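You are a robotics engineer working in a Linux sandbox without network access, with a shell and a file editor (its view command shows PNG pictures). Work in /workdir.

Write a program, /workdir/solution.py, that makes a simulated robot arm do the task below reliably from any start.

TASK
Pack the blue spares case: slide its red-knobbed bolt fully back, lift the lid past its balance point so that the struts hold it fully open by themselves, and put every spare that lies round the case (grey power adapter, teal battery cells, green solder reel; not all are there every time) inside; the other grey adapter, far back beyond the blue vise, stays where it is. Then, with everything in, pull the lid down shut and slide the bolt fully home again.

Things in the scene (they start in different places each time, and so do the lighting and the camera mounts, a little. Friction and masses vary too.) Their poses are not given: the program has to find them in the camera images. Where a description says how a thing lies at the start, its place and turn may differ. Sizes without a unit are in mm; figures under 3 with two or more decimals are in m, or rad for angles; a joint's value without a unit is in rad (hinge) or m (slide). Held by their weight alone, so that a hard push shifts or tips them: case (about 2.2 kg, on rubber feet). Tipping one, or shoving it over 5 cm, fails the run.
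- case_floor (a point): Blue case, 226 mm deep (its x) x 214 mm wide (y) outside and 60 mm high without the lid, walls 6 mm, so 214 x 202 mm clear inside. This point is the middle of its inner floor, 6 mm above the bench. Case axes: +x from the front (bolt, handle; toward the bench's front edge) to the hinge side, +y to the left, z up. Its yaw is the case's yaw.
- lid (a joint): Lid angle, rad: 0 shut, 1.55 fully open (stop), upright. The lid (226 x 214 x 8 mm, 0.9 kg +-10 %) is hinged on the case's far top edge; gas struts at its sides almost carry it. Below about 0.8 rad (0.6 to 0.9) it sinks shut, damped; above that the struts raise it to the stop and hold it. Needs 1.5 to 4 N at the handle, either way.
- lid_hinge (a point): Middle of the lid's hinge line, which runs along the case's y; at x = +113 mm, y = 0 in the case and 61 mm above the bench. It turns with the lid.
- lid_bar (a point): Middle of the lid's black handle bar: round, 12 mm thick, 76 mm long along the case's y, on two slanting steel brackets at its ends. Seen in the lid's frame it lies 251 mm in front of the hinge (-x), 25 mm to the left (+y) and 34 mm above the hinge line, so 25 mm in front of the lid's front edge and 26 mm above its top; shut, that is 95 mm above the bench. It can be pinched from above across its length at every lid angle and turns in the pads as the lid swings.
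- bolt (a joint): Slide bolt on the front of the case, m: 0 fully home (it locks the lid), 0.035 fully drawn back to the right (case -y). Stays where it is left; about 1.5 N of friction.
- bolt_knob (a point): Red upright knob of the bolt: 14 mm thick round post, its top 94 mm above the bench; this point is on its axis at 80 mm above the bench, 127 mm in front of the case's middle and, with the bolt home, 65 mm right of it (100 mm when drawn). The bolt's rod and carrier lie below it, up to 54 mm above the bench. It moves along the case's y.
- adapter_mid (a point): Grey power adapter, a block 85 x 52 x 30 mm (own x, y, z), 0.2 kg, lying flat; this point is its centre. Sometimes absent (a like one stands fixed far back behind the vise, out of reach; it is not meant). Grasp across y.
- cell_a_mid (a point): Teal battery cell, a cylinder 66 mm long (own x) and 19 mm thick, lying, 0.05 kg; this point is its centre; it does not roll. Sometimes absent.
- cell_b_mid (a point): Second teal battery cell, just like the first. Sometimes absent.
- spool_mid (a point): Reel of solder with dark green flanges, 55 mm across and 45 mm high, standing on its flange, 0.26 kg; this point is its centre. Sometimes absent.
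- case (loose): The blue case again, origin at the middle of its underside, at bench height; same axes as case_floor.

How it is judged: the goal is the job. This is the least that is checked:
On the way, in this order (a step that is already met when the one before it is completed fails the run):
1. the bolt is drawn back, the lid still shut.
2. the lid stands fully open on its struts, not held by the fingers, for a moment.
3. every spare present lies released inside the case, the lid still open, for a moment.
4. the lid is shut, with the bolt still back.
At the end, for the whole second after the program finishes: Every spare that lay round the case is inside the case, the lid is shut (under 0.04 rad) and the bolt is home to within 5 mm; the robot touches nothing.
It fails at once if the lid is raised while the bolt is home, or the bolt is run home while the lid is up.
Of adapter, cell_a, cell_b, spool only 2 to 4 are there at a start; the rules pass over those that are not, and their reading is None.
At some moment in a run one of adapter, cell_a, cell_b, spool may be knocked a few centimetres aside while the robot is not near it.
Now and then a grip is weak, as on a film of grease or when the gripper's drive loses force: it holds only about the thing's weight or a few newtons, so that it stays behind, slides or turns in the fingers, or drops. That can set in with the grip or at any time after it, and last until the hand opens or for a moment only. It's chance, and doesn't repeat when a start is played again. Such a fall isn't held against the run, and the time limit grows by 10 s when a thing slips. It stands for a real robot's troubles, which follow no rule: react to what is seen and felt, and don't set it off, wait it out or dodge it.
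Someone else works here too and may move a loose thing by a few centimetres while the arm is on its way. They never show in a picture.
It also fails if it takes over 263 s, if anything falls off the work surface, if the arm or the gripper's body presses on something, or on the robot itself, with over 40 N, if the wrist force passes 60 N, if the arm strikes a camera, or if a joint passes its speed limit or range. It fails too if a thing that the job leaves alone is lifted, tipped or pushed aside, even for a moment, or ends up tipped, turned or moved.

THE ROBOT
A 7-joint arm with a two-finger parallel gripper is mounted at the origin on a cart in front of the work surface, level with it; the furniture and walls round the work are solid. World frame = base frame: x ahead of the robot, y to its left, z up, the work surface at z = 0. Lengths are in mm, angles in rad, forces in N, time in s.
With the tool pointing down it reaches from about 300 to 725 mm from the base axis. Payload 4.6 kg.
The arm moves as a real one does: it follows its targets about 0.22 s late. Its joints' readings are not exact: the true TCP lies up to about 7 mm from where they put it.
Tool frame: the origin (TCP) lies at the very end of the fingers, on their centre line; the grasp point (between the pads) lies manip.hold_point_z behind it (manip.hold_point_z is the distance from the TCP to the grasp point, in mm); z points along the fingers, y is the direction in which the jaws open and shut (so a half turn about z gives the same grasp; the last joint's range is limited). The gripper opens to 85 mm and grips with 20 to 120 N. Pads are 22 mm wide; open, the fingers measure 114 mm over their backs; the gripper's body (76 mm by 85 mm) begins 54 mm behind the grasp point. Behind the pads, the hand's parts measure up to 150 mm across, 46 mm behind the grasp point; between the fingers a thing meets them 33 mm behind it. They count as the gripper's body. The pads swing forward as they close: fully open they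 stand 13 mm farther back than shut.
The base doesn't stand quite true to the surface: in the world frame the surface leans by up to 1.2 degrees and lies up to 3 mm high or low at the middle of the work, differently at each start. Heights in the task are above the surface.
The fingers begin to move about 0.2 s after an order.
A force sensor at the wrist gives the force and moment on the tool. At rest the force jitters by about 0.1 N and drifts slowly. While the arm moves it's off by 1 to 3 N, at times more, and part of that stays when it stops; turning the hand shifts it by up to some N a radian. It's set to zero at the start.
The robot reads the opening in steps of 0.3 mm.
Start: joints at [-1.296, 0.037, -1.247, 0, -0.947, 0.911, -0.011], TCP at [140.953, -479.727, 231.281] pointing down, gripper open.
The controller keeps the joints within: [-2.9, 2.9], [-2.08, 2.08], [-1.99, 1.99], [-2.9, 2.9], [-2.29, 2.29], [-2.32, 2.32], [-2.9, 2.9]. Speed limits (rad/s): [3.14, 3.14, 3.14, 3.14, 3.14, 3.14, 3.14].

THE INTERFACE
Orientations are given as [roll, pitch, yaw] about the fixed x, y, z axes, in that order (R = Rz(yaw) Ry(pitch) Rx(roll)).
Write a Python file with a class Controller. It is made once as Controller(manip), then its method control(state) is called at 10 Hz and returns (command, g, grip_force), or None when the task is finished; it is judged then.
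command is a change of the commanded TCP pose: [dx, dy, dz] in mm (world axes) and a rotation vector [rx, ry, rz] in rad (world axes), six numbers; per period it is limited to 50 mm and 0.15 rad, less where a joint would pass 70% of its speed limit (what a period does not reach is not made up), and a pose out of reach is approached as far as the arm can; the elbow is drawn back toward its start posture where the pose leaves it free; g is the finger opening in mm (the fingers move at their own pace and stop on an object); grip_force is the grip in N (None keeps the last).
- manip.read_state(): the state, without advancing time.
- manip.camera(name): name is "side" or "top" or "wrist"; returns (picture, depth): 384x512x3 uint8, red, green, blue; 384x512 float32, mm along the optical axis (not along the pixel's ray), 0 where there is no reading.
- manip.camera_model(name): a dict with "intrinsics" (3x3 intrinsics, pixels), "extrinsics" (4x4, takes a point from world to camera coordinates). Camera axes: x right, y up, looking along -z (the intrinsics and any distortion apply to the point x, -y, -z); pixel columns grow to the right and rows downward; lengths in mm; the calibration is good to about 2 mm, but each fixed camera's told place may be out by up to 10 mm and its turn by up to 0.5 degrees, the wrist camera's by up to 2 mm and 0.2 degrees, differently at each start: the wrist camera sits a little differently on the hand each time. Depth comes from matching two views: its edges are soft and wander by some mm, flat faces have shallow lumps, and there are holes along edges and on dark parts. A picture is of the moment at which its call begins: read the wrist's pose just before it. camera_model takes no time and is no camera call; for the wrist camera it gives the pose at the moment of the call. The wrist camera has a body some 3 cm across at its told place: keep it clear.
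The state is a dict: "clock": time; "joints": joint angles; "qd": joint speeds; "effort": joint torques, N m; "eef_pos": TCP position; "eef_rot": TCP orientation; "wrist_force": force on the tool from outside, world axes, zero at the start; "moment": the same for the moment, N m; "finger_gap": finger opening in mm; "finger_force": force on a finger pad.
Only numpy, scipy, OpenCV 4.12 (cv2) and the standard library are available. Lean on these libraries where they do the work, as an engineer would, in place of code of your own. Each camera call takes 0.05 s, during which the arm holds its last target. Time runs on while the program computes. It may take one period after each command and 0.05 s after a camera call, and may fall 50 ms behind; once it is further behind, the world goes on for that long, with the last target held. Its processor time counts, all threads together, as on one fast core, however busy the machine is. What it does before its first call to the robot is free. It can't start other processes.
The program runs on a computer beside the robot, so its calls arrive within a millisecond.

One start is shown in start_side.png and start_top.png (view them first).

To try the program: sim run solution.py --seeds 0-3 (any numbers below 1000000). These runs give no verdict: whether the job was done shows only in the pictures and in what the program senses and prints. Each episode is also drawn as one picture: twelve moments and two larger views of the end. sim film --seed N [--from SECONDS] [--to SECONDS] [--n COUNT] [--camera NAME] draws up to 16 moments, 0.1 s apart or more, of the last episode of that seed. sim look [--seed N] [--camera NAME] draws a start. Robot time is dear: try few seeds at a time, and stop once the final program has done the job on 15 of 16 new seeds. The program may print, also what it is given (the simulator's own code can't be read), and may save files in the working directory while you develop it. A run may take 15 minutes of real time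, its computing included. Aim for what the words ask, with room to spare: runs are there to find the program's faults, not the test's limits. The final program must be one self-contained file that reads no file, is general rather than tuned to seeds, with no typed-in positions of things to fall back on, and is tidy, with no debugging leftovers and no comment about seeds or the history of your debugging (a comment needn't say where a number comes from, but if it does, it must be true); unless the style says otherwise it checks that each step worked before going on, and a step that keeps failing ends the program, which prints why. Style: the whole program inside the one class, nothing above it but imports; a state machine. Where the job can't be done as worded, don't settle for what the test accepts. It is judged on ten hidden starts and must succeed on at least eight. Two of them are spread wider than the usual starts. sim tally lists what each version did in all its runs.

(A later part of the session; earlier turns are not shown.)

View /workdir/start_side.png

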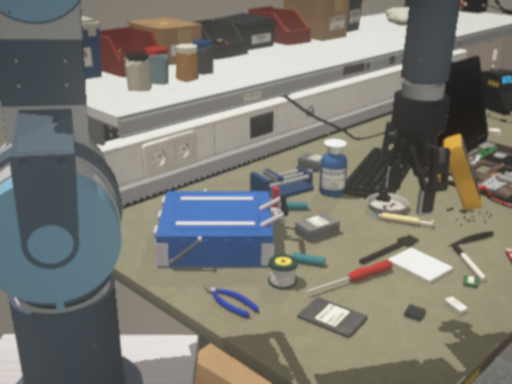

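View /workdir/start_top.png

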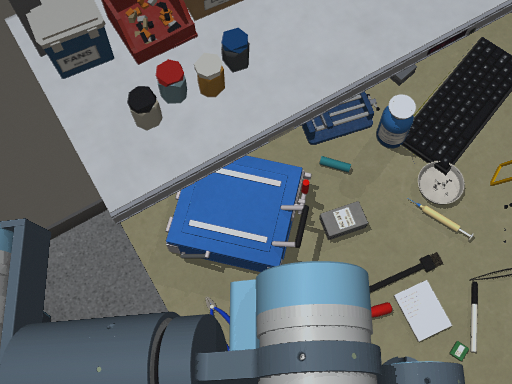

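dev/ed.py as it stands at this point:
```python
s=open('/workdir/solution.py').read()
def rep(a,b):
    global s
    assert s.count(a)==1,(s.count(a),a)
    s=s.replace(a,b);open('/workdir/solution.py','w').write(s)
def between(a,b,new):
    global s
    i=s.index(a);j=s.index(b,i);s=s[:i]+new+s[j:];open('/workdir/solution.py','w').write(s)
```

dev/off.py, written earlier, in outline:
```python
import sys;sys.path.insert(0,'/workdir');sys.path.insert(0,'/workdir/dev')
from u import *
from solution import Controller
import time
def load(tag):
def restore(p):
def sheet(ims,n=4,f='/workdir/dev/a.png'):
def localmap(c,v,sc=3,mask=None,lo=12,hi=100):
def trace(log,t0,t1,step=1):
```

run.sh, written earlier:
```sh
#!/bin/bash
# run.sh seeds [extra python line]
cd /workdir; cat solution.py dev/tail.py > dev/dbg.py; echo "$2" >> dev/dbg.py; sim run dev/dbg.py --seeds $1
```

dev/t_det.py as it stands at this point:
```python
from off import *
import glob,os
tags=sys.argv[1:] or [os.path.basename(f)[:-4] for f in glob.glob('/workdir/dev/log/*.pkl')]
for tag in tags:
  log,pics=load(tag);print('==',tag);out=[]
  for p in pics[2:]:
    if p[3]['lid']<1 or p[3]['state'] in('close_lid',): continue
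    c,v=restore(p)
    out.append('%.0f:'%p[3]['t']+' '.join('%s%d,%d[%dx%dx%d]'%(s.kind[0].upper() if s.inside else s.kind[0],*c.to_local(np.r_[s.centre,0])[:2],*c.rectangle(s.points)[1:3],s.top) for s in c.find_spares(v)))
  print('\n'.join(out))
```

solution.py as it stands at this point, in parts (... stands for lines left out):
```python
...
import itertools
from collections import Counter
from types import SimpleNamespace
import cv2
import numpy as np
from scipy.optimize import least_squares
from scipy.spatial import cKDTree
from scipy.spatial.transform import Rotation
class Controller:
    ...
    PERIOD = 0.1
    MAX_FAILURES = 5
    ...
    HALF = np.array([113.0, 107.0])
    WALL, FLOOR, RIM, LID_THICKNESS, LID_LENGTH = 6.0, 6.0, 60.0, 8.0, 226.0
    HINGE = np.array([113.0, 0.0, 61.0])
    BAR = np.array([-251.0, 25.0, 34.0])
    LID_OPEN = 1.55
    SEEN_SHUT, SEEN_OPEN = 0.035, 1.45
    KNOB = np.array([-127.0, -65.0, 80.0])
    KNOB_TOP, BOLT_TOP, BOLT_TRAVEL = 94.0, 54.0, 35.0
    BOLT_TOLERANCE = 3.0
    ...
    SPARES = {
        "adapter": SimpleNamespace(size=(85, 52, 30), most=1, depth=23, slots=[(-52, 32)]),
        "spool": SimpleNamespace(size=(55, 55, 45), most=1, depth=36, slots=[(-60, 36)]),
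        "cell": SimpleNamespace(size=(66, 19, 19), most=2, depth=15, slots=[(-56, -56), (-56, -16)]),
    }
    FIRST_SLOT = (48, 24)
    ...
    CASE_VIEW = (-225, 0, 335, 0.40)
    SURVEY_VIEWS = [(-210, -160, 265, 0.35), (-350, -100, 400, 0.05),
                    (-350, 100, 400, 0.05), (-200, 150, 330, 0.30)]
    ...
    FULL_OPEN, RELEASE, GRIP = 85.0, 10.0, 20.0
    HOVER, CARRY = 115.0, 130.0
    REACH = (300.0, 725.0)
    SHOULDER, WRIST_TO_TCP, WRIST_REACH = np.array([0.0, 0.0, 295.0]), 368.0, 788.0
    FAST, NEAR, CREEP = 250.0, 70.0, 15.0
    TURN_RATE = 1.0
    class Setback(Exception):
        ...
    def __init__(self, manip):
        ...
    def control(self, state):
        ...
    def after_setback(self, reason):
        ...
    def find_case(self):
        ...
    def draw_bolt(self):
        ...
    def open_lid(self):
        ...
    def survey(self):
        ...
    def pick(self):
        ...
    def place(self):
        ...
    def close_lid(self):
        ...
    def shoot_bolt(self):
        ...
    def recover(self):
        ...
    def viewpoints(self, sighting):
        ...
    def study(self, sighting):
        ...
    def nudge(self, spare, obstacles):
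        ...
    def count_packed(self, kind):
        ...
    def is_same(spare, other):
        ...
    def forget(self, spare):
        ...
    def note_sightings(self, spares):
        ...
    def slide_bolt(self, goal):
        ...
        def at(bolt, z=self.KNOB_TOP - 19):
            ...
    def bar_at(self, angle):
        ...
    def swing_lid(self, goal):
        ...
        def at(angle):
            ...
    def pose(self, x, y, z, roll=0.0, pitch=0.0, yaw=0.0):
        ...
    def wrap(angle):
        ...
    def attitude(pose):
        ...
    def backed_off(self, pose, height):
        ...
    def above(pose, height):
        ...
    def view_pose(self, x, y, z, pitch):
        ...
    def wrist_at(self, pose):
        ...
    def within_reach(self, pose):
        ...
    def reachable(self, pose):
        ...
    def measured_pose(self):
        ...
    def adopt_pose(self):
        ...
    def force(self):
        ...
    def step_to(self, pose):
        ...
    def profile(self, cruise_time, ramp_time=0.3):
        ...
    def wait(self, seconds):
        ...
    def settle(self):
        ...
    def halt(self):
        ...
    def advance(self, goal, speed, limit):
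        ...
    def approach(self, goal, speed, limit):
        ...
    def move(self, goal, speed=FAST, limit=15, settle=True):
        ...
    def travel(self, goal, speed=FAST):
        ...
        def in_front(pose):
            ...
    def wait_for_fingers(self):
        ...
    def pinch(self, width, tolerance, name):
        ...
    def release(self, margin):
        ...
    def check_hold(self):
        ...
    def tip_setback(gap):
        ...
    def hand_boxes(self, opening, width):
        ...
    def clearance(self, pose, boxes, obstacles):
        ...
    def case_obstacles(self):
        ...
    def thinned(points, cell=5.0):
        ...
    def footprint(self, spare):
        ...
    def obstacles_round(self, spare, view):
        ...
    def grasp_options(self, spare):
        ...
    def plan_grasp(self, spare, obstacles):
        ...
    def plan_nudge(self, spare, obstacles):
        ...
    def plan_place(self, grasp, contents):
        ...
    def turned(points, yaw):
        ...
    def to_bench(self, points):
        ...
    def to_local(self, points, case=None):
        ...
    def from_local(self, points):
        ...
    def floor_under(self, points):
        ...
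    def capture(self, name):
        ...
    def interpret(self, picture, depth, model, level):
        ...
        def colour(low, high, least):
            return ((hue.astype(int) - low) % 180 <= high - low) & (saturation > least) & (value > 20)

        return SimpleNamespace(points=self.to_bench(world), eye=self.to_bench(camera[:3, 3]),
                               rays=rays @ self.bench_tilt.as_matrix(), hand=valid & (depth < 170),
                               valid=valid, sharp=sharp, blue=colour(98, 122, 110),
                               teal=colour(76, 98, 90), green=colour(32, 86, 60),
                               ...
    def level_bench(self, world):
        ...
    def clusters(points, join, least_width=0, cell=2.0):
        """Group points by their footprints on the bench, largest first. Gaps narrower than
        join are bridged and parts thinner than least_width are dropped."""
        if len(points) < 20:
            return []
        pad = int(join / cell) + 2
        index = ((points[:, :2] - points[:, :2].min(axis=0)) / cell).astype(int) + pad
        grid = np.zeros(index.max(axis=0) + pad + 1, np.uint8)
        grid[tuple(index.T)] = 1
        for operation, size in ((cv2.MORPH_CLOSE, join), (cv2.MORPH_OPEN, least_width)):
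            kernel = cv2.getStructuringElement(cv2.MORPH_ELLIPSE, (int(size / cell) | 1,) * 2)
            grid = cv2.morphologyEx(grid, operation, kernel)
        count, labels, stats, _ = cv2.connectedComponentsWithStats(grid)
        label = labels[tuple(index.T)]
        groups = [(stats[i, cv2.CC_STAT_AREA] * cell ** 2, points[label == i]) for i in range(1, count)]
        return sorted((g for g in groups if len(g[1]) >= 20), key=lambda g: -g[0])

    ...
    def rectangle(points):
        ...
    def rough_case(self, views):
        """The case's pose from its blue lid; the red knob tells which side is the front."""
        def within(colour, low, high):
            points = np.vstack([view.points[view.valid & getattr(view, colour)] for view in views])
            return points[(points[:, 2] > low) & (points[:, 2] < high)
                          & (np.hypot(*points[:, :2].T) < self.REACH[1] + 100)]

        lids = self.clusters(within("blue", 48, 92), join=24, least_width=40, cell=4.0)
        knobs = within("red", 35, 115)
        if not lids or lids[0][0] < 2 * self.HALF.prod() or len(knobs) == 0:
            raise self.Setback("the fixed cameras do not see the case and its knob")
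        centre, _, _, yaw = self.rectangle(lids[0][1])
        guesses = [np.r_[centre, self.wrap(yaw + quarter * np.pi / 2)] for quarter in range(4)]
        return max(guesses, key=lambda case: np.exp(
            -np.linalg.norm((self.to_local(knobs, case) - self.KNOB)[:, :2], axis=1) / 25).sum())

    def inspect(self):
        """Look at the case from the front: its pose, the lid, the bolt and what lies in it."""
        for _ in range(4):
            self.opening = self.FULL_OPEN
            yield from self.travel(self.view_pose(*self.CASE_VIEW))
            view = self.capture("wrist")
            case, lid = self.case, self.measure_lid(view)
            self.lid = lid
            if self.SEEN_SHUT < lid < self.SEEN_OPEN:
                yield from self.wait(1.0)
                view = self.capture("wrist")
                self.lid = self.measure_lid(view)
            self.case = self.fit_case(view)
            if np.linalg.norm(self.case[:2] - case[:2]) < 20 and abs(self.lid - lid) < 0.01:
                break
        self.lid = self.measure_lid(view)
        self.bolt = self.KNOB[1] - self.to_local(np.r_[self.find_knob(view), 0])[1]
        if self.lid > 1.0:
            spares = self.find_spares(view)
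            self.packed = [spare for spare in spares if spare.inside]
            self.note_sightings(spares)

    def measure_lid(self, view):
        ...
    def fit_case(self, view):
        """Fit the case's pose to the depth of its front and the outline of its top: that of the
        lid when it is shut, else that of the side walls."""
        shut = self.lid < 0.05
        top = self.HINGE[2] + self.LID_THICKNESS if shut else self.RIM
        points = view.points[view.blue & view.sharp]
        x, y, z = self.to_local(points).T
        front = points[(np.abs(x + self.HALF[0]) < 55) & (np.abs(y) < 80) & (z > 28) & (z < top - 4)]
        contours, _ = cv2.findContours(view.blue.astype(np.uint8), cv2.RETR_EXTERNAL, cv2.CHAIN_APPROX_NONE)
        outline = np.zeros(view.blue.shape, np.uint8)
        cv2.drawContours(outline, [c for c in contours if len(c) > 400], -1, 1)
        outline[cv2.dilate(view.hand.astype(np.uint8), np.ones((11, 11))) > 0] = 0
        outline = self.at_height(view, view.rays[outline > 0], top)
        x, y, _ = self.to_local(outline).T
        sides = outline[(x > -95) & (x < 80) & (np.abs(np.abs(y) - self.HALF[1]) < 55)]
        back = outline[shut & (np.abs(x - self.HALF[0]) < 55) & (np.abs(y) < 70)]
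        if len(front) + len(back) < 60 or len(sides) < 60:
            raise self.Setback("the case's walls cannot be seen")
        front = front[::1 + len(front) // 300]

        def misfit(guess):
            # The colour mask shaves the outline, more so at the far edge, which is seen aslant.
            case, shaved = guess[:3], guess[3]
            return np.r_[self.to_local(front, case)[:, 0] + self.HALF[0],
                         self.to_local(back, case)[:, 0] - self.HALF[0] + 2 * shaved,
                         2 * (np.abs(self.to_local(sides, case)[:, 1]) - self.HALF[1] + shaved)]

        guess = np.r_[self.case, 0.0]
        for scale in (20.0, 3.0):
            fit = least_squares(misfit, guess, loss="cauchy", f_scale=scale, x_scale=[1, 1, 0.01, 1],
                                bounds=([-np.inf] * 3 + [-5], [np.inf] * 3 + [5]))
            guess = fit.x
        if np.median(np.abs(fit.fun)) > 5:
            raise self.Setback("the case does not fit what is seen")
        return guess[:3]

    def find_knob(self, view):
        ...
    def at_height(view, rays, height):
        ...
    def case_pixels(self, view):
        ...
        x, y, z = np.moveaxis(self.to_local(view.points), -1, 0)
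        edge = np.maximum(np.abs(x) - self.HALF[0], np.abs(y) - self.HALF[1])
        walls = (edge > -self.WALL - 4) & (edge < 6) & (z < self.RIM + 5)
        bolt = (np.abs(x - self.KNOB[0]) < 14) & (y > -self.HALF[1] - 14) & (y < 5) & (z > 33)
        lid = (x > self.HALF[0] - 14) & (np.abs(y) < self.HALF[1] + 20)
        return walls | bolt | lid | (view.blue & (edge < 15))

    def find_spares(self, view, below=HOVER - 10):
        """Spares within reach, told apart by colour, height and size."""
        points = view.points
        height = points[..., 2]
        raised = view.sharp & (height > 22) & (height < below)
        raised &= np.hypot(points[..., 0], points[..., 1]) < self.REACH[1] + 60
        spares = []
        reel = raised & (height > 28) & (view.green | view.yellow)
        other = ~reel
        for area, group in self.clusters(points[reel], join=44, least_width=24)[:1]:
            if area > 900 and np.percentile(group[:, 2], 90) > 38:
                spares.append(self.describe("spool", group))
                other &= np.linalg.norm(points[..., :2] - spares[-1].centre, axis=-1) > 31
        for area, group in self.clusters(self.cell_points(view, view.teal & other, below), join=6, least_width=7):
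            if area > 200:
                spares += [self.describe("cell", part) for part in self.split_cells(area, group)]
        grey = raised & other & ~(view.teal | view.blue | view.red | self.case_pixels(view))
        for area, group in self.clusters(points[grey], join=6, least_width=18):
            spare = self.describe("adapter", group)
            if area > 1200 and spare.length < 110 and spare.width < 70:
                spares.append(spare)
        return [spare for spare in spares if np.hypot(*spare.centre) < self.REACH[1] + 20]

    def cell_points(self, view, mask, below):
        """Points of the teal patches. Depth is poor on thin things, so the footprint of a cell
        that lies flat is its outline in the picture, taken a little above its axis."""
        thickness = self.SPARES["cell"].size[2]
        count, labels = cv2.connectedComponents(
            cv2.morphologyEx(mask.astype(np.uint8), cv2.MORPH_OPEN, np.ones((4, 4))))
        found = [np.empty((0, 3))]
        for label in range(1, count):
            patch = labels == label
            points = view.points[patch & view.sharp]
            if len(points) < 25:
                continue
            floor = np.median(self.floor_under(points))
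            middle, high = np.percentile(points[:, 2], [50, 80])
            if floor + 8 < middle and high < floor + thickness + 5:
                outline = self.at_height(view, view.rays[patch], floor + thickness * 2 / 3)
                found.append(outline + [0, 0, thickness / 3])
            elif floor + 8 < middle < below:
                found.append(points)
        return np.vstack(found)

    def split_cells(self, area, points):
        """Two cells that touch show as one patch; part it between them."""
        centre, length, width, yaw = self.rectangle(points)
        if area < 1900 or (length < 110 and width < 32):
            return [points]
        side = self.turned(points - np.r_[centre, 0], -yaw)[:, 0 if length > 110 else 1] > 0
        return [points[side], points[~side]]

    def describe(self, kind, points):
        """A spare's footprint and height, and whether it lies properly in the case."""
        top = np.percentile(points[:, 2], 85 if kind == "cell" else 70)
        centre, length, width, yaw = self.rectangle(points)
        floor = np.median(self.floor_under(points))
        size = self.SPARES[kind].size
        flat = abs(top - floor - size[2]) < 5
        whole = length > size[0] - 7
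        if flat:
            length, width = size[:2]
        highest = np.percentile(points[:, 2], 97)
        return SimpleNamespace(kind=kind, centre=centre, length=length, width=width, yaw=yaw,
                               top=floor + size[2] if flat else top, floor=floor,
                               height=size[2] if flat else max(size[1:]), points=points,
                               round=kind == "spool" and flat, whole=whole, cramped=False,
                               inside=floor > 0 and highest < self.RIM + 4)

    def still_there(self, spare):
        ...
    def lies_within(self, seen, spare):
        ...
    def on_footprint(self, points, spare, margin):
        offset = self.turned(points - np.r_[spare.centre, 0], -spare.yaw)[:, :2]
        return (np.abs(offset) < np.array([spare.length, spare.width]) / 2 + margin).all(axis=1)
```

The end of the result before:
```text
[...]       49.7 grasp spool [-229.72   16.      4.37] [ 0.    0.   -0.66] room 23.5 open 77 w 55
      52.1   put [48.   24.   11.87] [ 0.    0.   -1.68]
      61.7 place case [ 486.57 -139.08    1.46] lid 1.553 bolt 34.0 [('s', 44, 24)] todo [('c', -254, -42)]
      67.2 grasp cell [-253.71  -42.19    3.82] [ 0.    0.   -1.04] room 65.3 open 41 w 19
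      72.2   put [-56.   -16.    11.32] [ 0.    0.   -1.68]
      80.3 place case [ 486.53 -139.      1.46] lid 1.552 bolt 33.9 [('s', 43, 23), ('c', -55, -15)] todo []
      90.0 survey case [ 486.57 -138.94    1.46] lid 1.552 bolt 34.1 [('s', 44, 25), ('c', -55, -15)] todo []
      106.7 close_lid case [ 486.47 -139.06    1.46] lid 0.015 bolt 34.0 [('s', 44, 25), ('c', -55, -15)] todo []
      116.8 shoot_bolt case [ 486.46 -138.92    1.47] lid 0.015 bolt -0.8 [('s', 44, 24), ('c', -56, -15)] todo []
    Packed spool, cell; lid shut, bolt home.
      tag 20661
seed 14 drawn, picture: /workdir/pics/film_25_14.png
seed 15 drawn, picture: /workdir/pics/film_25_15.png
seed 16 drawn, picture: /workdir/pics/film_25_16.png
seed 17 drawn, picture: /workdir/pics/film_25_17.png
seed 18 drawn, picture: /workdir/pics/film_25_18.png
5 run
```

```bash
cd /workdir; python3 - <<'E'
import sys;sys.path.insert(0,'dev')
from ed import *
between("    def find_spares(self","    def cell_points(self",'''    def find_spares(self, view, below=HOVER - 10):
        """Spares within reach, told apart by colour, height and size."""
        points = view.points
        height = points[..., 2]
        reel = (view.green | view.yellow) & (height > 28)
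        solid = view.sharp & (height > 22) & (height < below)
        solid &= np.hypot(points[..., 0], points[..., 1]) < self.REACH[1] + 60
        solid &= reel | ~(view.teal | view.blue | view.red | self.case_pixels(view))
        spares, other = [], ~reel
        tall = solid.copy()
        tall[solid] = height[solid] > self.floor_under(points[solid]) + 36
        for area, members in self.clusters(points[tall], join=8, least_width=24):
            flange = reel[tall][members].mean()
            if area > 900 and flange > 0.04:
                spares.append(self.describe("spool", points[tall][members], upright=flange > 0.6))
                other &= ~self.on_footprint(points, spares[-1], 4)
                break
        teal = self.cell_points(view, view.teal & other, below)
        for area, members in self.clusters(teal, join=4, least_width=7):
            if area > 200:
                spares += [self.describe("cell", part) for part in self.split_cells(area, teal[members])]
        grey = points[solid & other]
        for area, members in self.clusters(grey, join=6, least_width=18):
            spare = self.describe("adapter", grey[members])
            if area > 1200 and spare.length < 110 and spare.width < 70:
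                spares.append(spare)
        return [spare for spare in spares if np.hypot(*spare.centre) < self.REACH[1] + 20]

''')
rep('''        offset = self.turned(points - np.r_[spare.centre, 0], -spare.yaw)[:, :2]
        return (np.abs(offset) < np.array([spare.length, spare.width]) / 2 + margin).all(axis=1)''','''        offset = self.turned(points - np.r_[spare.centre, 0], -spare.yaw)[..., :2]
        if spare.round:
            return np.linalg.norm(offset, axis=-1) < spare.width / 2 + margin
        return (np.abs(offset) < np.array([spare.length, spare.width]) / 2 + margin).all(axis=-1)''')
rep('''        """Group points by their footprints on the bench, largest first. Gaps narrower than
        join are bridged and parts thinner than least_width are dropped."""''','''        """Group points by their footprints on the bench: (area, mask of members), largest first.
        Gaps narrower than join are bridged and parts thinner than least_width are dropped."""''')
rep("cell ** 2, points[label == i])","cell ** 2, label == i)")
rep("if len(g[1]) >= 20)","if g[1].sum() >= 20)")
rep('''        lids = self.clusters(within("blue", 48, 92), join=24, least_width=40, cell=4.0)
        knobs = within("red", 35, 115)
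''','''        blue, knobs = within("blue", 48, 92), within("red", 35, 115)
        lids = self.clusters(blue, join=24, least_width=40, cell=4.0)
''')
rep("self.rectangle(lids[0][1])","self.rectangle(blue[lids[0][1]])")
rep("def describe(self, kind, points):","def describe(self, kind, points, upright=True):")
rep("flat = abs(top - floor - size[2]) < 5","flat = upright and abs(top - floor - size[2]) < 5")
rep("if flat else top, floor","if flat else highest, floor")
between("    def inspect(self","        self.bolt = self.KNOB[1]",'''    def inspect(self):
        """Look at the case from the front: its pose, the lid, the bolt and what lies in it.
        Look again if the case has moved far or the lid is still swinging."""
        self.opening = self.FULL_OPEN
        for _ in range(8):
            yield from self.travel(self.view_pose(*self.CASE_VIEW))
            view = self.capture("wrist")
            case, lid = self.case, self.lid
            self.lid = self.measure_lid(view)
            if not 0.06 < self.lid < 0.9:
                self.case = self.fit_case(view)
                self.lid = self.measure_lid(view)
            swinging = self.SEEN_SHUT < self.lid < self.SEEN_OPEN and abs(self.lid - lid) > 0.004
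            if not swinging and np.linalg.norm(self.case[:2] - case[:2]) < 20:
                break
''')
rep("        if self.lid > 1.0:\n","        if self.lid > self.SEEN_OPEN:\n")
rep("shut = self.lid < 0.05","shut = self.lid < 0.1")
E
python3 dev/t_det.py 10410 | head -30
cat > dev/inj.py <<'E'
Plain=Controller
class Controller(Plain):
    LID=[];DROP=[]
    def control(s,st):
        r=super().control(st)
        if r is None: return r
        s.until=getattr(s,'until',-1)
        if s.opening==0 and st['clock']>s.until+2 and 8<st['finger_gap']<80 and st['finger_force']>5:
            L=s.to_local(s.measured_pose()[:3])
            if s.LID and s.state==s.LID[0][0] and st['finger_gap']<12:
                a=np.arctan2(L[2]+14-61,113-L[0])-.135
                if abs(a-s.LID[0][1])<.03: s.LID.pop(0);s.until=st['clock']+.7;s.say('INJECT lid',round(a,2))
            if s.DROP and s.state=='place' and s.held.spare.kind==s.DROP[0][0] and L[0]>s.DROP[0][1]:
                s.DROP.pop(0);s.until=st['clock']+.4;s.say('INJECT drop',L)
        if st['clock']<s.until: r=(r[0],75,r[2])
        return r
E
dev/run.sh 10 "$(cat dev/inj.py; echo 'Controller.LID=[("open_lid",.3),("open_lid",.75),("close_lid",1.3),("close_lid",.7)];Controller.DROP=[("adapter",-170),("spool",-175)]')" | cut -c1-190
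```

```text
== 10410
31:s-170,-26[46x34x45]
33:s-182,-23[52x48x45] c-212,62[64x16x19] a-289,-91[82x49x30]
35:s-184,-16[48x45x45] c-212,62[63x16x19] a-289,-87[83x53x30]
37:s-170,-20[50x31x45]
39:c-212,59[60x18x19] a-288,-90[83x50x30]
41:c-217,37[19x14x19] a-288,-89[84x50x30]
56:s-149,4[50x49x45] A43,25[84x50x36]
58:s-148,5[52x49x45] c-210,61[65x16x19]
59:s-152,8[52x45x45] c-211,61[65x16x19]
61:s-151,8[51x47x45] c-211,62[65x17x19]
68:
76:S-66,23[50x49x51] A43,25[82x50x36]
78:S-71,26[51x38x51] c-214,52[47x15x19]
81:c-211,61[68x16x19]
88:S-62,22[52x51x51] A33,24[59x49x36]
96:S-66,23[51x49x51] C-10,-37[73x18x25] A42,24[84x49x36]
98:S-63,16[52x41x51] C-9,-40[76x20x25] A44,22[84x50x36]
100:S-63,16[51x33x51] C-16,-37[62x18x25]
102:S-67,27[48x47x51] C-13,-34[71x19x25]
104:S-65,24[53x49x51] C-10,-34[73x22x25] A43,27[83x52x36]
106:S-65,24[50x49x51] C-10,-38[74x18x25] A41,25[81x47x36]
seed 10: ran (162.92 s, 0.07 s of it while the program computed)
  peaks (forces smoothed over 0.04 s; joint_speed as a share of its limit): {'wrist_N': 30.59, 'joint_speed': 0.35}; upsets: ['adapter knocked at 18.8 s']
  printed:
      2.8 find_case case [ 503.57 -137.64    1.48] lid 0.014 bolt 0.1 [] todo []
      12.3 draw_bolt case [ 503.68 -137.4     1.48] lid 0.014 bolt 34.0 [] todo []
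      18.9 INJECT lid 0.28
    22.8 s, open_lid: the handle slipped out of the fingers
      26.4 recover case [ 503.63 -137.5     1.48] lid 0.013 bolt 34.0 [] todo []
      34.8 INJECT lid 0.73
      42.8 open_lid case [ 503.63 -137.81    1.48] lid 1.549 bolt 34.0 [] todo []
      60.5 grasp adapter [-191.12 -123.05    2.99] [ 0.    0.   -0.72] room 9.5 open 74 w 52
      63.0   put [48.   24.   10.49] [ 0.    0.   -1.66]
      63.5 INJECT drop [-165.3  -100.71  130.47]
    65.6 s, place: the adapter slipped out of the fingers
      68.7 recover case [ 503.64 -137.93    1.48] lid 1.550 bolt 34.0 [] todo [('s', -261, 22), ('a', -191, -123)]
      77.0 grasp adapter [-192.71   -9.4     2.99] [0.   0.   0.46] room 12.2 open 74 w 52
      79.5   put [48.   24.   10.49] [ 0.    0.   -1.66]
      90.2 place case [ 503.67 -137.79    1.48] lid 1.548 bolt 33.9 [('a', 44, 22)] todo [('s', -262, 22)]
      96.2 grasp spool [-263.75   26.7     4.37] [ 0.    0.   -1.65] room 66.2 open 77 w 55
      99.5 INJECT drop [-168.05   15.83  130.13]
    101.2 s, place: the spool slipped out of the fingers
      104.2 recover case [ 503.67 -137.7     1.48] lid 1.547 bolt 34.0 [('a', 44, 23)] todo [('s', -264, 27)]
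      111.2 grasp spool [-270.27   47.43    4.37] [ 0.    0.   -1.51] room 53.0 open 77 w 55
      116.2   put [-64.    24.    11.87] [ 0.    0.   -1.66]
      124.0 place case [ 503.65 -137.84    1.48] lid 1.549 bolt 34.0 [('s', -66, 21), ('a', 44, 23)] todo []
      134.4 survey case [ 503.65 -137.9     1.48] lid 1.548 bolt 33.9 [('s', -66, 21), ('a', 45, 23)] todo []
      141.7 INJECT lid 1.32
      151.1 close_lid case [ 503.51 -137.63    1.48] lid 0.014 bolt 34.0 [('s', -66, 21), ('a', 45, 23)] todo []
      161.5 shoot_bolt case [ 503.74 -137.86    1.49] lid 0.013 bolt -1.1 [('s', -66, 22), ('a', 45, 23)] todo []
    Packed spool, adapter; lid shut, bolt home.
      tag 6030
seed 10 drawn, picture: /workdir/pics/film_26_10.png
1 run
```

```bash
cd /workdir; sed -i "s/s.until=st\['clock'\]+.7;/s.until=st['clock']+1.6;/" dev/inj.py; dev/run.sh 14 "$(cat dev/inj.py; echo 'Controller.LID=[("open_lid",.55),("close_lid",1.0)];Controller.DROP=[("adapter",-165),("spool",-128),("cell",-150)]')" | cut -c1-190
```

```text
seed 14: ran (175.99 s, 0.34 s of it while the program computed)
  peaks (forces smoothed over 0.04 s; joint_speed as a share of its limit): {'wrist_N': 20.09, 'joint_speed': 0.41}; upsets: ['spool knocked at 46.0 s']
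  printed:
      2.6 find_case case [ 443.31 -176.51    1.67] lid 0.013 bolt 0.3 [] todo []
      12.8 draw_bolt case [ 443.09 -176.7     1.67] lid 0.013 bolt 33.9 [] todo []
      20.4 INJECT lid 0.53
    24.6 s, open_lid: the handle slipped out of the fingers
      28.6 recover case [ 443.11 -178.23    1.67] lid 0.013 bolt 33.8 [] todo []
      45.0 open_lid case [ 443.09 -179.64    1.67] lid 1.541 bolt 33.9 [] todo [('s', -166, -23)]
      59.1 grasp adapter [-287.84  -89.92    2.99] [ 0.    0.   -1.93] room 49.7 open 74 w 52
      61.6   put [48.   24.   10.49] [ 0.    0.   -1.47]
      62.8 INJECT drop [-163.78  -37.68  131.14]
    64.7 s, place: the adapter slipped out of the fingers
      67.8 recover case [ 443.09 -179.57    1.67] lid 1.540 bolt 34.0 [] todo [('s', -144, -8), ('c', -211, 62), ('a', -288, -90)]
      74.8 grasp adapter [-215.82  -50.21    4.12] [-0.13  0.   -2.03] room 11.8 open 77 w 52
      77.2   put [48.   24.   11.53] [ 0.    0.   -1.47]
      87.0 place case [ 443.08 -179.71    1.67] lid 1.543 bolt 33.9 [('a', 44, 25)] todo [('s', -144, -8), ('c', -211, 62)]
      97.3 grasp spool [-139.62    4.71    4.52] [ 0.    0.25 -1.7 ] room 7.9 open 77 w 55
    99.8 s, pick: the spool slipped out of the fingers
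      102.5 recover case [ 443.08 -179.73    1.67] lid 1.543 bolt 33.8 [('a', 45, 24)] todo [('c', -211, 62), ('s', -147, 6)]
      109.0 grasp spool [-163.72   11.79    5.88] [ 0.    0.   -1.88] room 9.8 open 72 w 50
      112.0 INJECT drop [-116.68    7.61  130.12]
    113.4 s, place: the spool slipped out of the fingers
      116.5 recover case [ 443.14 -179.79    1.67] lid 1.543 bolt 33.8 [('s', -66, 1), ('a', 43, 25)] todo [('c', -211, 62), ('s', -150, 6)]
      125.1 grasp cell [-210.94   61.27    3.82] [ 0.   0.  -0.1] room 35.0 open 41 w 19
      128.3 INJECT drop [-144.45   39.45  130.9 ]
    130.1 s, place: the cell slipped out of the fingers
      133.2 recover case [ 443.12 -179.54    1.67] lid 1.540 bolt 33.8 [('s', -67, 1), ('c', -53, 81), ('a', 43, 24)] todo [('c', -211, 61)]
      147.5 survey case [ 443.08 -179.71    1.67] lid 1.540 bolt 33.9 [('s', -66, 1), ('c', -53, 81), ('a', 43, 24)] todo []
      155.9 INJECT lid 1.02
      164.1 close_lid case [ 443.27 -189.56    1.68] lid 0.012 bolt 33.9 [('s', -57, 1), ('c', -42, 81), ('a', 53, 23)] todo []
      174.5 shoot_bolt case [ 443.24 -189.52    1.68] lid 0.012 bolt -1.0 [('s', -57, 1), ('c', -42, 81), ('a', 53, 23)] todo []
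    Packed spool, cell, adapter; lid shut, bolt home.
      tag 10410
seed 14 drawn, picture: /workdir/pics/film_27_14.png
1 run
```

```bash
cd /workdir; python3 - <<'E'
import sys;sys.path.insert(0,'dev')
from off import *
log,pics=load(10410)
trace(log,155.5,162,2);trace(log,96.6,99.9,2)
sheet([marked(p) for p in pics if 86<p[3]['t']][:20])
E
```

View /workdir/dev/a.png

```text
155.53 close_lid [ 33.6   25.44 287.68] lag [-18.58   0.1   -6.55] F [0.79 2.55 3.92] gap 11.2/0 ff 20.3
155.73 close_lid [ 21.64  25.52 283.55] lag [-18.2    0.17  -7.48] F [0.72 3.42 3.83] gap 11.2/0 ff 20.2
155.93 close_lid [  9.94  25.6  278.86] lag [-17.81   0.3   -8.37] F [0.67 3.64 2.96] gap 11.2/0 ff 19.9
156.13 close_lid [ -1.38  25.69 273.77] lag [-17.34   0.38  -9.73] F [ 4.06  3.01 -4.28] gap 10.9/0 ff 19.5
156.33 close_lid [-12.99  25.3  268.18] lag [-16.35   0.76 -10.96] F [ 0.45 -0.23 -0.05] gap 39.2/0 ff 0.3
156.53 close_lid [-23.49  25.75 261.22] lag [-16.12   0.32 -11.35] F [ 0.81 -0.28  0.72] gap 68.6/0 ff 0.3
156.73 close_lid [-33.84  25.92 254.02] lag [-15.65   0.15 -12.  ] F [ 0.38 -1.02  0.89] gap 75.0/0 ff 0.5
156.93 close_lid [-43.93  25.98 246.4 ] lag [-15.03   0.09 -12.72] F [ 0.54 -0.53  0.09] gap 75.0/0 ff 0.4
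157.13 close_lid [-53.65  26.   238.33] lag [-14.37   0.07 -13.44] F [ 0.63 -0.56 -0.12] gap 75.0/0 ff 0.3
157.33 close_lid [-62.93  26.   229.79] lag [-13.7    0.07 -14.13] F [ 0.6  -0.13  0.35] gap 75.0/0 ff 0.3
157.53 close_lid [-71.79  26.01 220.8 ] lag [-12.97   0.06 -14.79] F [ 0.13 -0.15  0.35] gap 75.0/0 ff 0.2
157.73 close_lid [-80.19  26.01 211.38] lag [-12.22   0.06 -15.42] F [ 0.17 -0.35  0.46] gap 75.0/0 ff 0.2
157.93 close_lid [-86.71  26.31 200.8 ] lag [-12.32  -0.3  -15.58] F [ 8.4  -0.94 -7.09] gap 47.3/0 ff 4.1
158.13 close_lid [-93.8   26.42 190.38] lag [-11.2   -0.41 -16.3 ] F [ 9.36 -0.84 -7.37] gap 16.8/0 ff 4.5
158.33 close_lid [-101.19   26.29  180.15] lag [ -9.85  -0.03 -17.15] F [-0.96  5.56  0.79] gap 11.2/0 ff 20.6
158.53 close_lid [-108.18   26.25  169.51] lag [ -8.61   0.37 -17.75] F [-4.12  5.15  3.41] gap 11.2/0 ff 21.0
158.73 close_lid [-114.63   26.3   158.6 ] lag [ -7.63   0.73 -18.24] F [-6.81  4.88  4.17] gap 11.2/0 ff 21.2
158.93 close_lid [-120.58   26.41  147.41] lag [ -6.45   0.78 -18.76] F [-5.13  1.56  3.59] gap 11.2/0 ff 21.2
159.13 close_lid [-125.97   26.49  135.95] lag [ -5.27   0.79 -19.21] F [-6.78  1.04  3.04] gap 11.2/0 ff 21.3
159.33 close_lid [-130.77   26.55  124.26] lag [ -3.75   0.79 -17.76] F [-7.96  0.77  3.47] gap 11.2/0 ff 21.5
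159.53 close_lid [-134.75   26.6   113.2 ] lag [ -2.22   0.8  -14.56] F [-8.66  0.54  2.64] gap 11.2/0 ff 21.5
159.73 close_lid [-137.66   26.67  104.02] lag [ -0.97   0.7  -10.85] F [-7.66 -1.3   2.73] gap 11.2/0 ff 21.6
159.93 close_lid [-139.58   26.73   97.11] lag [-0.08  0.56 -6.96] F [-7.18 -1.22  1.61] gap 11.2/0 ff 21.5
160.13 close_lid [-140.74   26.76   92.59] lag [ 0.77  0.51 -3.04] F [-5.53 -1.7   1.12] gap 11.2/0 ff 21.5
160.33 close_lid [-141.23   26.78   90.51] lag [ 1.25  0.49 -0.96] F [-5.51 -1.48  1.34] gap 11.2/0 ff 21.5
160.53 close_lid [-141.34   26.78   90.07] lag [ 1.37  0.49 -0.52] F [-5.03 -1.52  1.18] gap 11.2/41 ff 21.5
160.73 close_lid [-140.91   26.84   89.67] lag [ 0.94  0.43 -0.11] F [-0.16 -0.01  0.07] gap 24.6/41 ff 0.0
160.93 close_lid [-140.61   26.96   89.55] lag [0.64 0.31 3.27] F [-0.16 -0.32 -0.12] gap 41.1/41 ff 0.0
161.13 close_lid [-139.71   27.93   89.73] lag [-0.26 -0.66 19.41] F [-0.06 -0.44 -0.53] gap 41.1/41 ff 0.0
161.33 close_lid [-139.83   27.69  100.07] lag [-0.14 -0.42 28.65] F [-0.62 -0.11 -0.93] gap 41.1/41 ff 0.0
161.53 close_lid [-140.07   27.24  118.05] lag [ 0.09  0.02 20.46] F [-0.52 -0.31 -0.06] gap 41.1/41 ff 0.0
161.73 close_lid [-140.05   27.07  132.7 ] lag [ 2.   -1.71 11.18] F [-0.38 -0.13 -0.37] gap 41.1/85 ff 0.0
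161.93 close_lid [-138.58   25.76  140.61] lag [ 4.37 -4.22 14.01] F [ 0.04 -0.41 -0.46] gap 54.5/85 ff 0.0
96.73 pick [-142.54    5.36   16.21] lag [ 2.21 -0.49 -8.85] F [-0.14  0.06 -0.15] gap 76.9/77 ff 0.0
96.93 pick [-141.12    5.04   10.55] lag [ 1.5  -0.33 -6.03] F [0.09 0.11 0.07] gap 76.9/77 ff 0.0
97.13 pick [-140.01    4.82    6.24] lag [ 0.39 -0.11 -1.72] F [-0.3   0.16 -0.13] gap 76.9/77 ff 0.0
97.33 pick [-139.71    4.71    4.84] lag [ 0.09 -0.   -0.33] F [-0.05 -0.01  0.09] gap 76.9/0 ff 0.0
97.53 pick [-139.67    4.68    4.59] lag [ 0.05  0.03 -0.08] F [0.13 0.21 0.12] gap 76.9/0 ff 0.0
97.73 pick [-139.74    4.6     4.64] lag [ 0.12  0.1  -0.12] F [-0.16  3.7  16.9 ] gap 53.9/0 ff 18.7
97.93 pick [-139.72    4.59    4.56] lag [-0.12  0.17  0.84] F [0.32 0.31 1.66] gap 53.9/0 ff 22.5
98.13 pick [-139.71    4.59    4.56] lag [-1.24  0.42  5.29] F [0.16 0.4  1.67] gap 53.9/0 ff 22.5
98.33 pick [-139.54    4.76    6.44] lag [-2.07  0.39  6.07] F [ 0.36  0.02 -1.92] gap 53.9/0 ff 21.4
98.53 pick [-140.85    4.74   10.68] lag [-1.65  0.62  5.4 ] F [ 0.42  0.13 -1.95] gap 53.7/0 ff 21.3
98.73 pick [-141.59    5.01   13.55] lag [-5.34  1.35 20.33] F [ 0.22  0.35 -2.16] gap 53.4/0 ff 21.3
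98.93 pick [-144.45    5.69   24.62] lag [-7.8   1.87 30.62] F [ 0.8  -0.12 -1.95] gap 52.9/0 ff 21.3
99.13 pick [-149.69    6.67   44.05] lag [-7.88  2.09 32.55] F [ 0.12 -0.57 -0.27] gap 45.7/0 ff 0.0
99.33 pick [-154.81    7.87   64.82] lag [-8.08  2.09 33.14] F [ 0.88 -0.57 -0.63] gap 13.9/0 ff 0.0
99.53 pick [-160.08    9.13   86.04] lag [-8.14  2.04 33.28] F [ 0.17 -0.24 -1.03] gap 0.0/0 ff 0.0
99.73 pick [-165.45   10.43  107.27] lag [-5.42  1.33 22.73] F [-0.48 -0.29 -0.22] gap 0.0/0 ff 0.0
```

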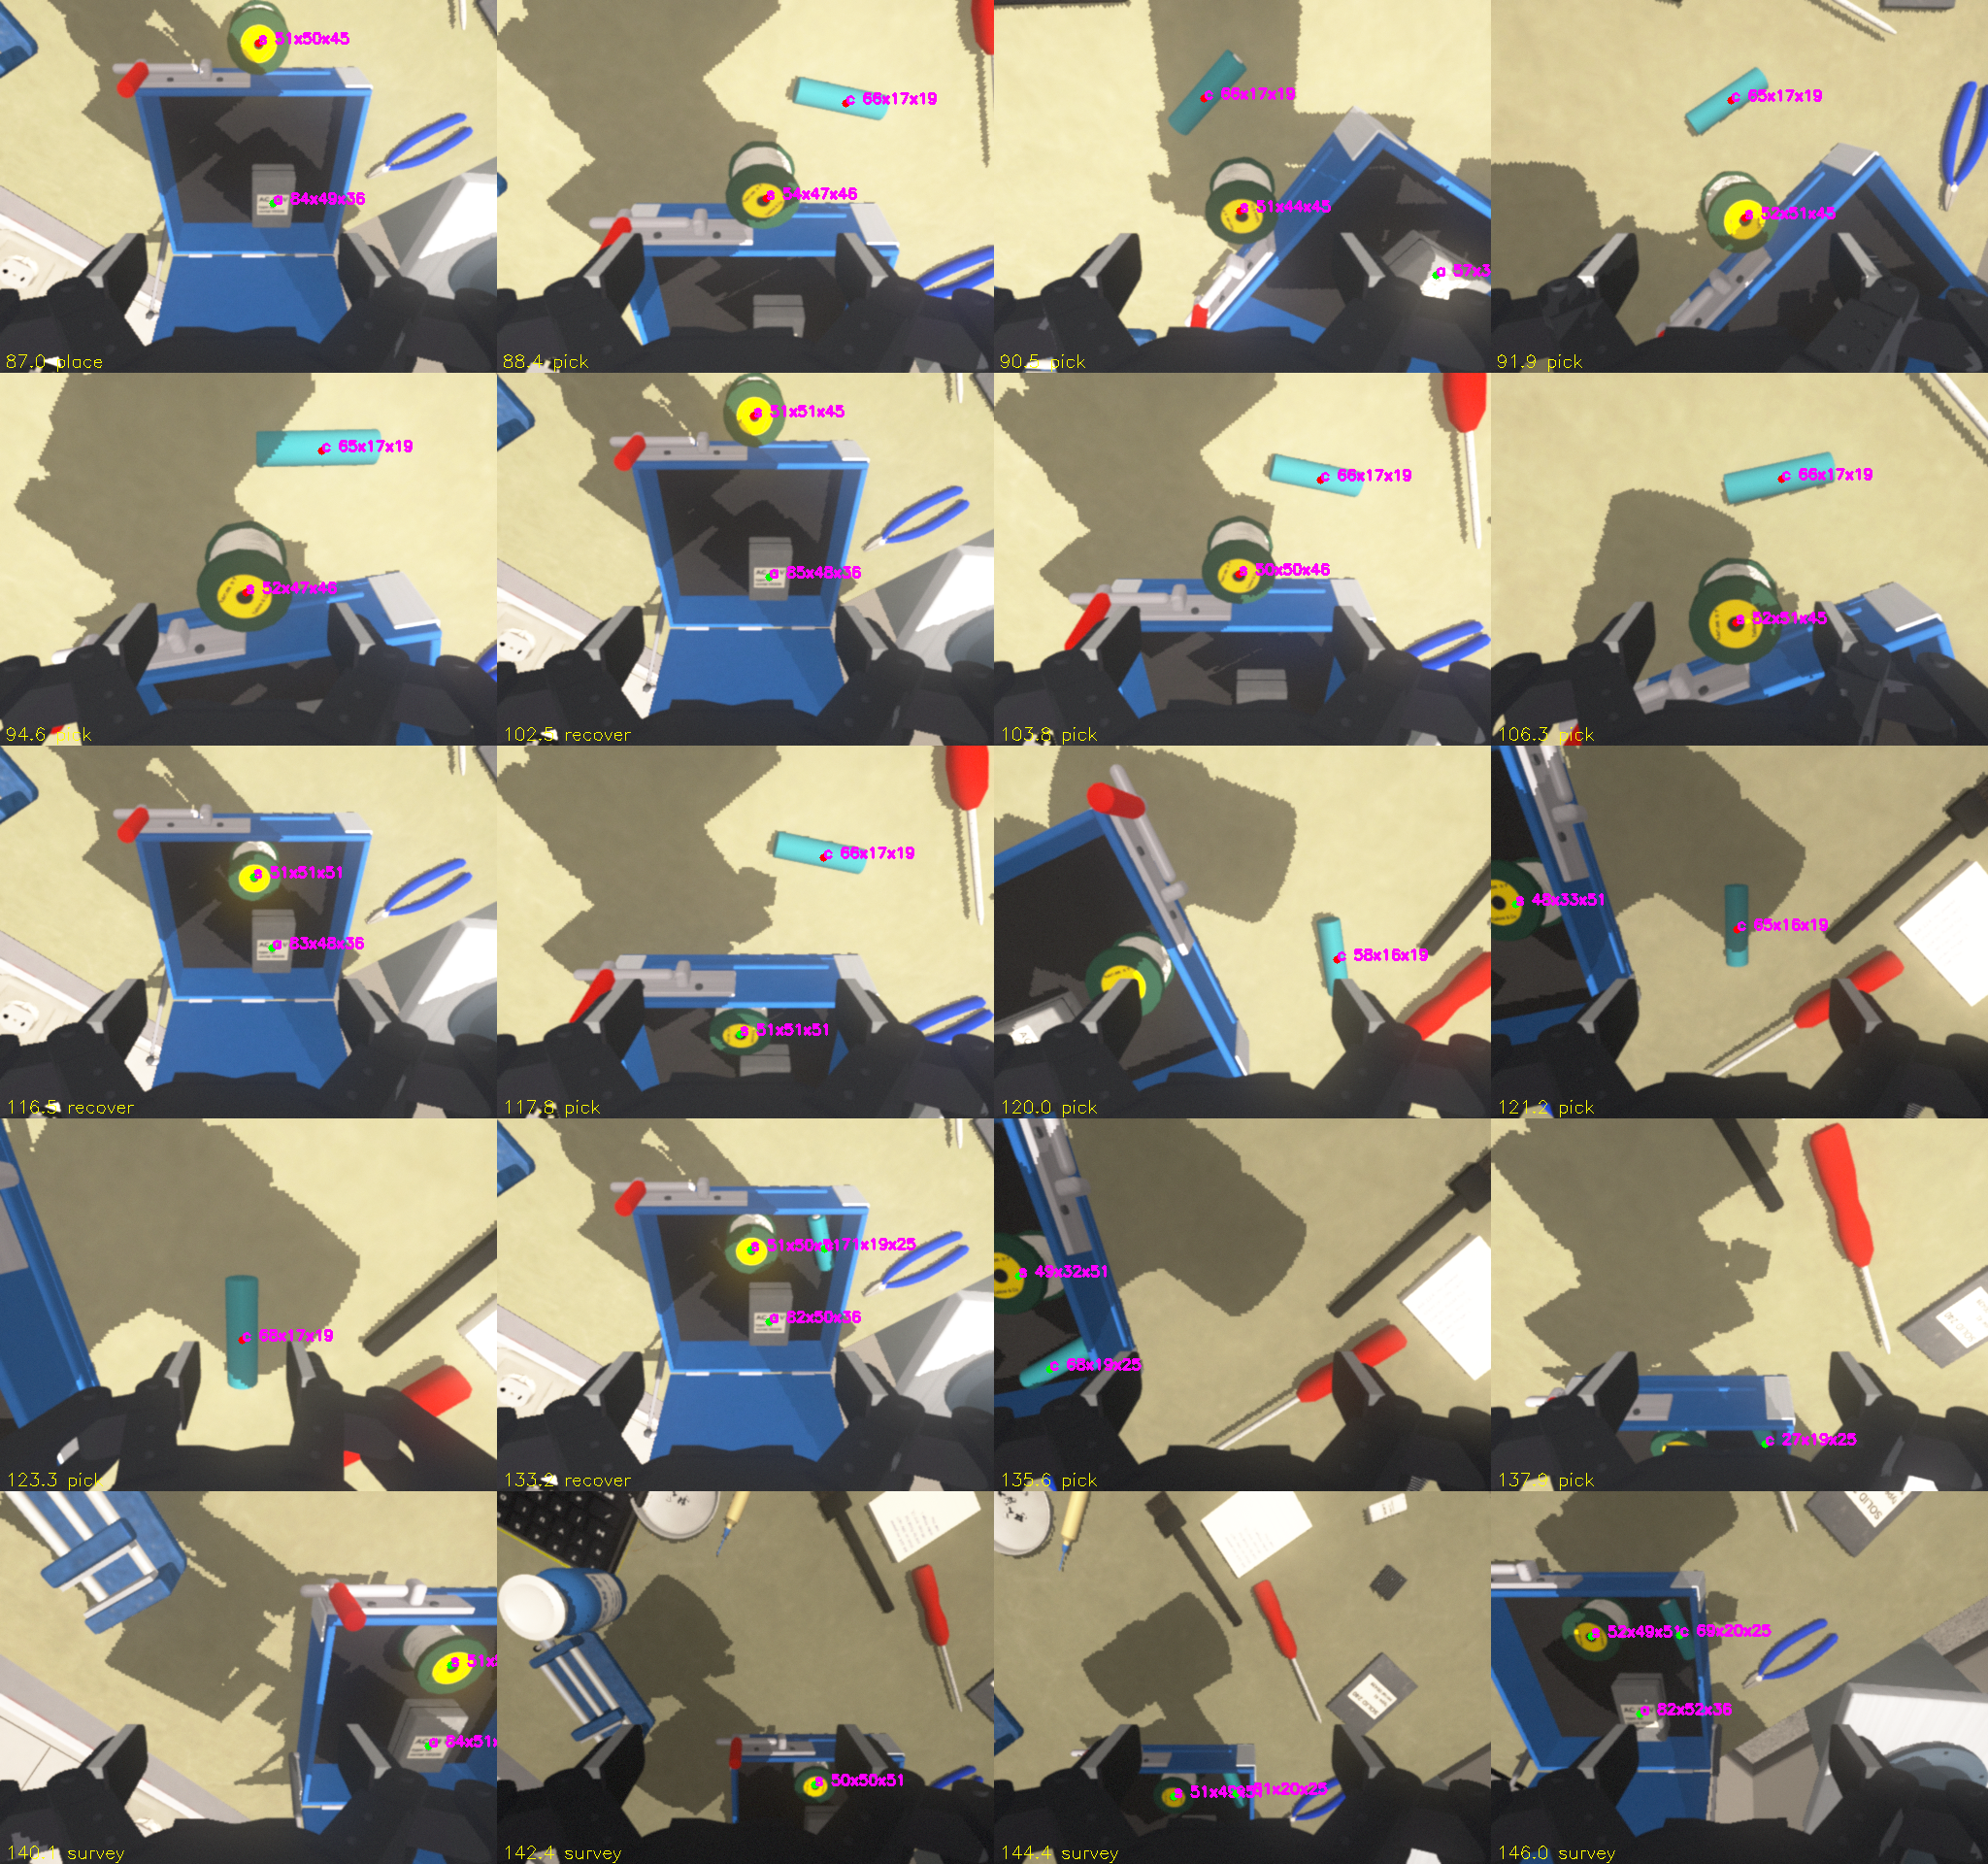

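```bash
cd /workdir; python3 - <<'E'
import sys;sys.path.insert(0,'dev')
from ed import *
rep("def describe(self, kind, points, upright=True):","def describe(self, kind, points):")
rep('''        flat = upright and abs(top - floor - size[2]) < 5
''','''        highest = np.percentile(points[:, 2], 97)
        flat = floor + size[2] - 5 < top and highest < floor + size[2] + 5
''')
rep('''            length, width = size[:2]
        highest = np.percentile(points[:, 2], 97)
''','''            length, width = size[:2]
''')
rep('''            flange = reel[tall][members].mean()
            if area > 900 and flange > 0.04:
                spares.append(self.describe("spool", points[tall][members], upright=flange > 0.6))
''','''            if area > 900 and reel[tall][members].mean() > 0.04:
                spares.append(self.describe("spool", points[tall][members]))
''')
rep("(view.green | view.yellow) & (height > 28)","(view.green | view.yellow) & (height > 40)")
rep("teal=colour(76, 98, 90), green=colour(32, 86, 60)","teal=colour(76, 98, 70), green=colour(32, 86, 45)")
E
cat > dev/t_col.py <<'E'
from off import *
import glob,os
for f in sorted(glob.glob('/workdir/dev/log/*.pkl')):
  tag=os.path.basename(f)[:-4]
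  log,pics=load(tag);S={};odd=[]
  for p in pics[2:]:
    c,v=restore(p);hsv=cv2.cvtColor(p[0],cv2.COLOR_RGB2HSV).astype(int);L=c.to_local(v.points)
    if p[3]['lid']<1 or p[3]['state']=='close_lid':
        m=v.sharp&(abs(L[...,0])<90)&(abs(L[...,1])<40)&(abs(L[...,2]-70)<4)
        if m.sum()>500:S.setdefault('lid',[]).append(np.r_[np.percentile(hsv[m][:,0],[10,90]),np.percentile(hsv[m][:,1],[10,90])])
        continue
    for s in c.find_spares(v):
        z=c.SPARES[s.kind].size
        if s.top!=z[2]+s.floor or (s.floor==0 and max(abs(c.to_local(np.r_[s.centre,0])[:2]))>400): odd.append((round(p[3]['t']),s.kind,c.to_local(np.r_[s.centre,0])[:2].round().tolist(),round(s.top),round(s.length),round(s.width)))
        m=v.sharp&c.on_footprint(v.points,s,-4)&(abs(v.points[...,2]-s.top)<5)
        if s.kind=='spool': m&=~c.on_footprint(v.points,s,-9)
        if m.sum()>50:S.setdefault(s.kind,[]).append(np.r_[np.percentile(hsv[m][:,0],[20,80]),np.percentile(hsv[m][:,1],[20,80])])
  print(tag,' | '.join('%s h%d-%d s%d-%d'%(k[:4],np.min(a,0)[0],np.max(a,0)[1],np.min(a,0)[2],np.max(a,0)[3]) for k,a in sorted(S.items())),odd)
E
rm -f dev/log/*[!0-9].pkl; python3 dev/t_col.py
```

```text
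10410 adap h12-30 s1-42 | cell h88-93 s97-161 | lid h103-108 s149-172 | spoo h33-75 s47-111 [(73, 'adapter', [-214.0, -48.0], 94, 85, 58)]
12743 adap h9-24 s1-35 | cell h91-92 s145-167 | lid h105-108 s170-191 | spoo h43-75 s89-113 []
13292 adap h0-30 s0-46 | cell h90-91 s149-164 | lid h101-107 s164-185 []
15289 cell h91-93 s146-166 | lid h101-108 s163-186 | spoo h38-78 s84-117 []
20661 cell h90-91 s137-156 | lid h105-108 s4-178 | spoo h30-74 s82-176 []
26235 adap h8-30 s1-33 | cell h91-93 s147-166 | lid h104-108 s168-186 | spoo h25-75 s87-226 []
27757 adap h0-30 s0-37 | cell h90-93 s113-176 | lid h104-108 s156-185 | spoo h50-71 s63-110 []
29160 adap h0-150 s0-29 | cell h91-93 s131-165 | lid h70-108 s3-182 | spoo h44-73 s59-100 [(45, 'adapter', [-159.0, -37.0], 98, 84, 51)]
29667 adap h0-27 s0-26 | cell h89-92 s109-165 | lid h0-108 s0-186 | spoo h44-70 s62-95 []
31283 adap h0-30 s0-56 | cell h88-92 s92-164 | lid h103-108 s155-184 | spoo h35-71 s52-102 [(43, 'adapter', [-199.0, -130.0], 96, 84, 56)]
32850 adap h0-25 s0-34 | cell h91-92 s120-160 | lid h102-108 s165-180 []
3427 adap h0-30 s0-55 | cell h88-89 s134-161 | lid h104-106 s169-180 | spoo h54-71 s91-115 []
3787 adap h0-150 s0-59 | cell h88-90 s139-156 | lid h103-106 s172-183 | spoo h25-72 s88-171 [(47, 'adapter', [-249.0, -79.0], 101, 85, 57)]
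4847 cell h87-90 s104-157 | lid h103-107 s153-168 | spoo h30-70 s61-126 []
54167 adap h0-126 s0-39 | cell h91-93 s164-176 | lid h106-107 s182-194 [(43, 'adapter', [-167.0, 12.0], 98, 84, 53)]
6030 adap h17-27 s5-50 | lid h103-106 s170-180 | spoo h68-72 s88-108 []
9287 adap h0-26 s0-30 | cell h91-92 s127-167 | lid h101-107 s168-184 | spoo h41-73 s65-111 []
```

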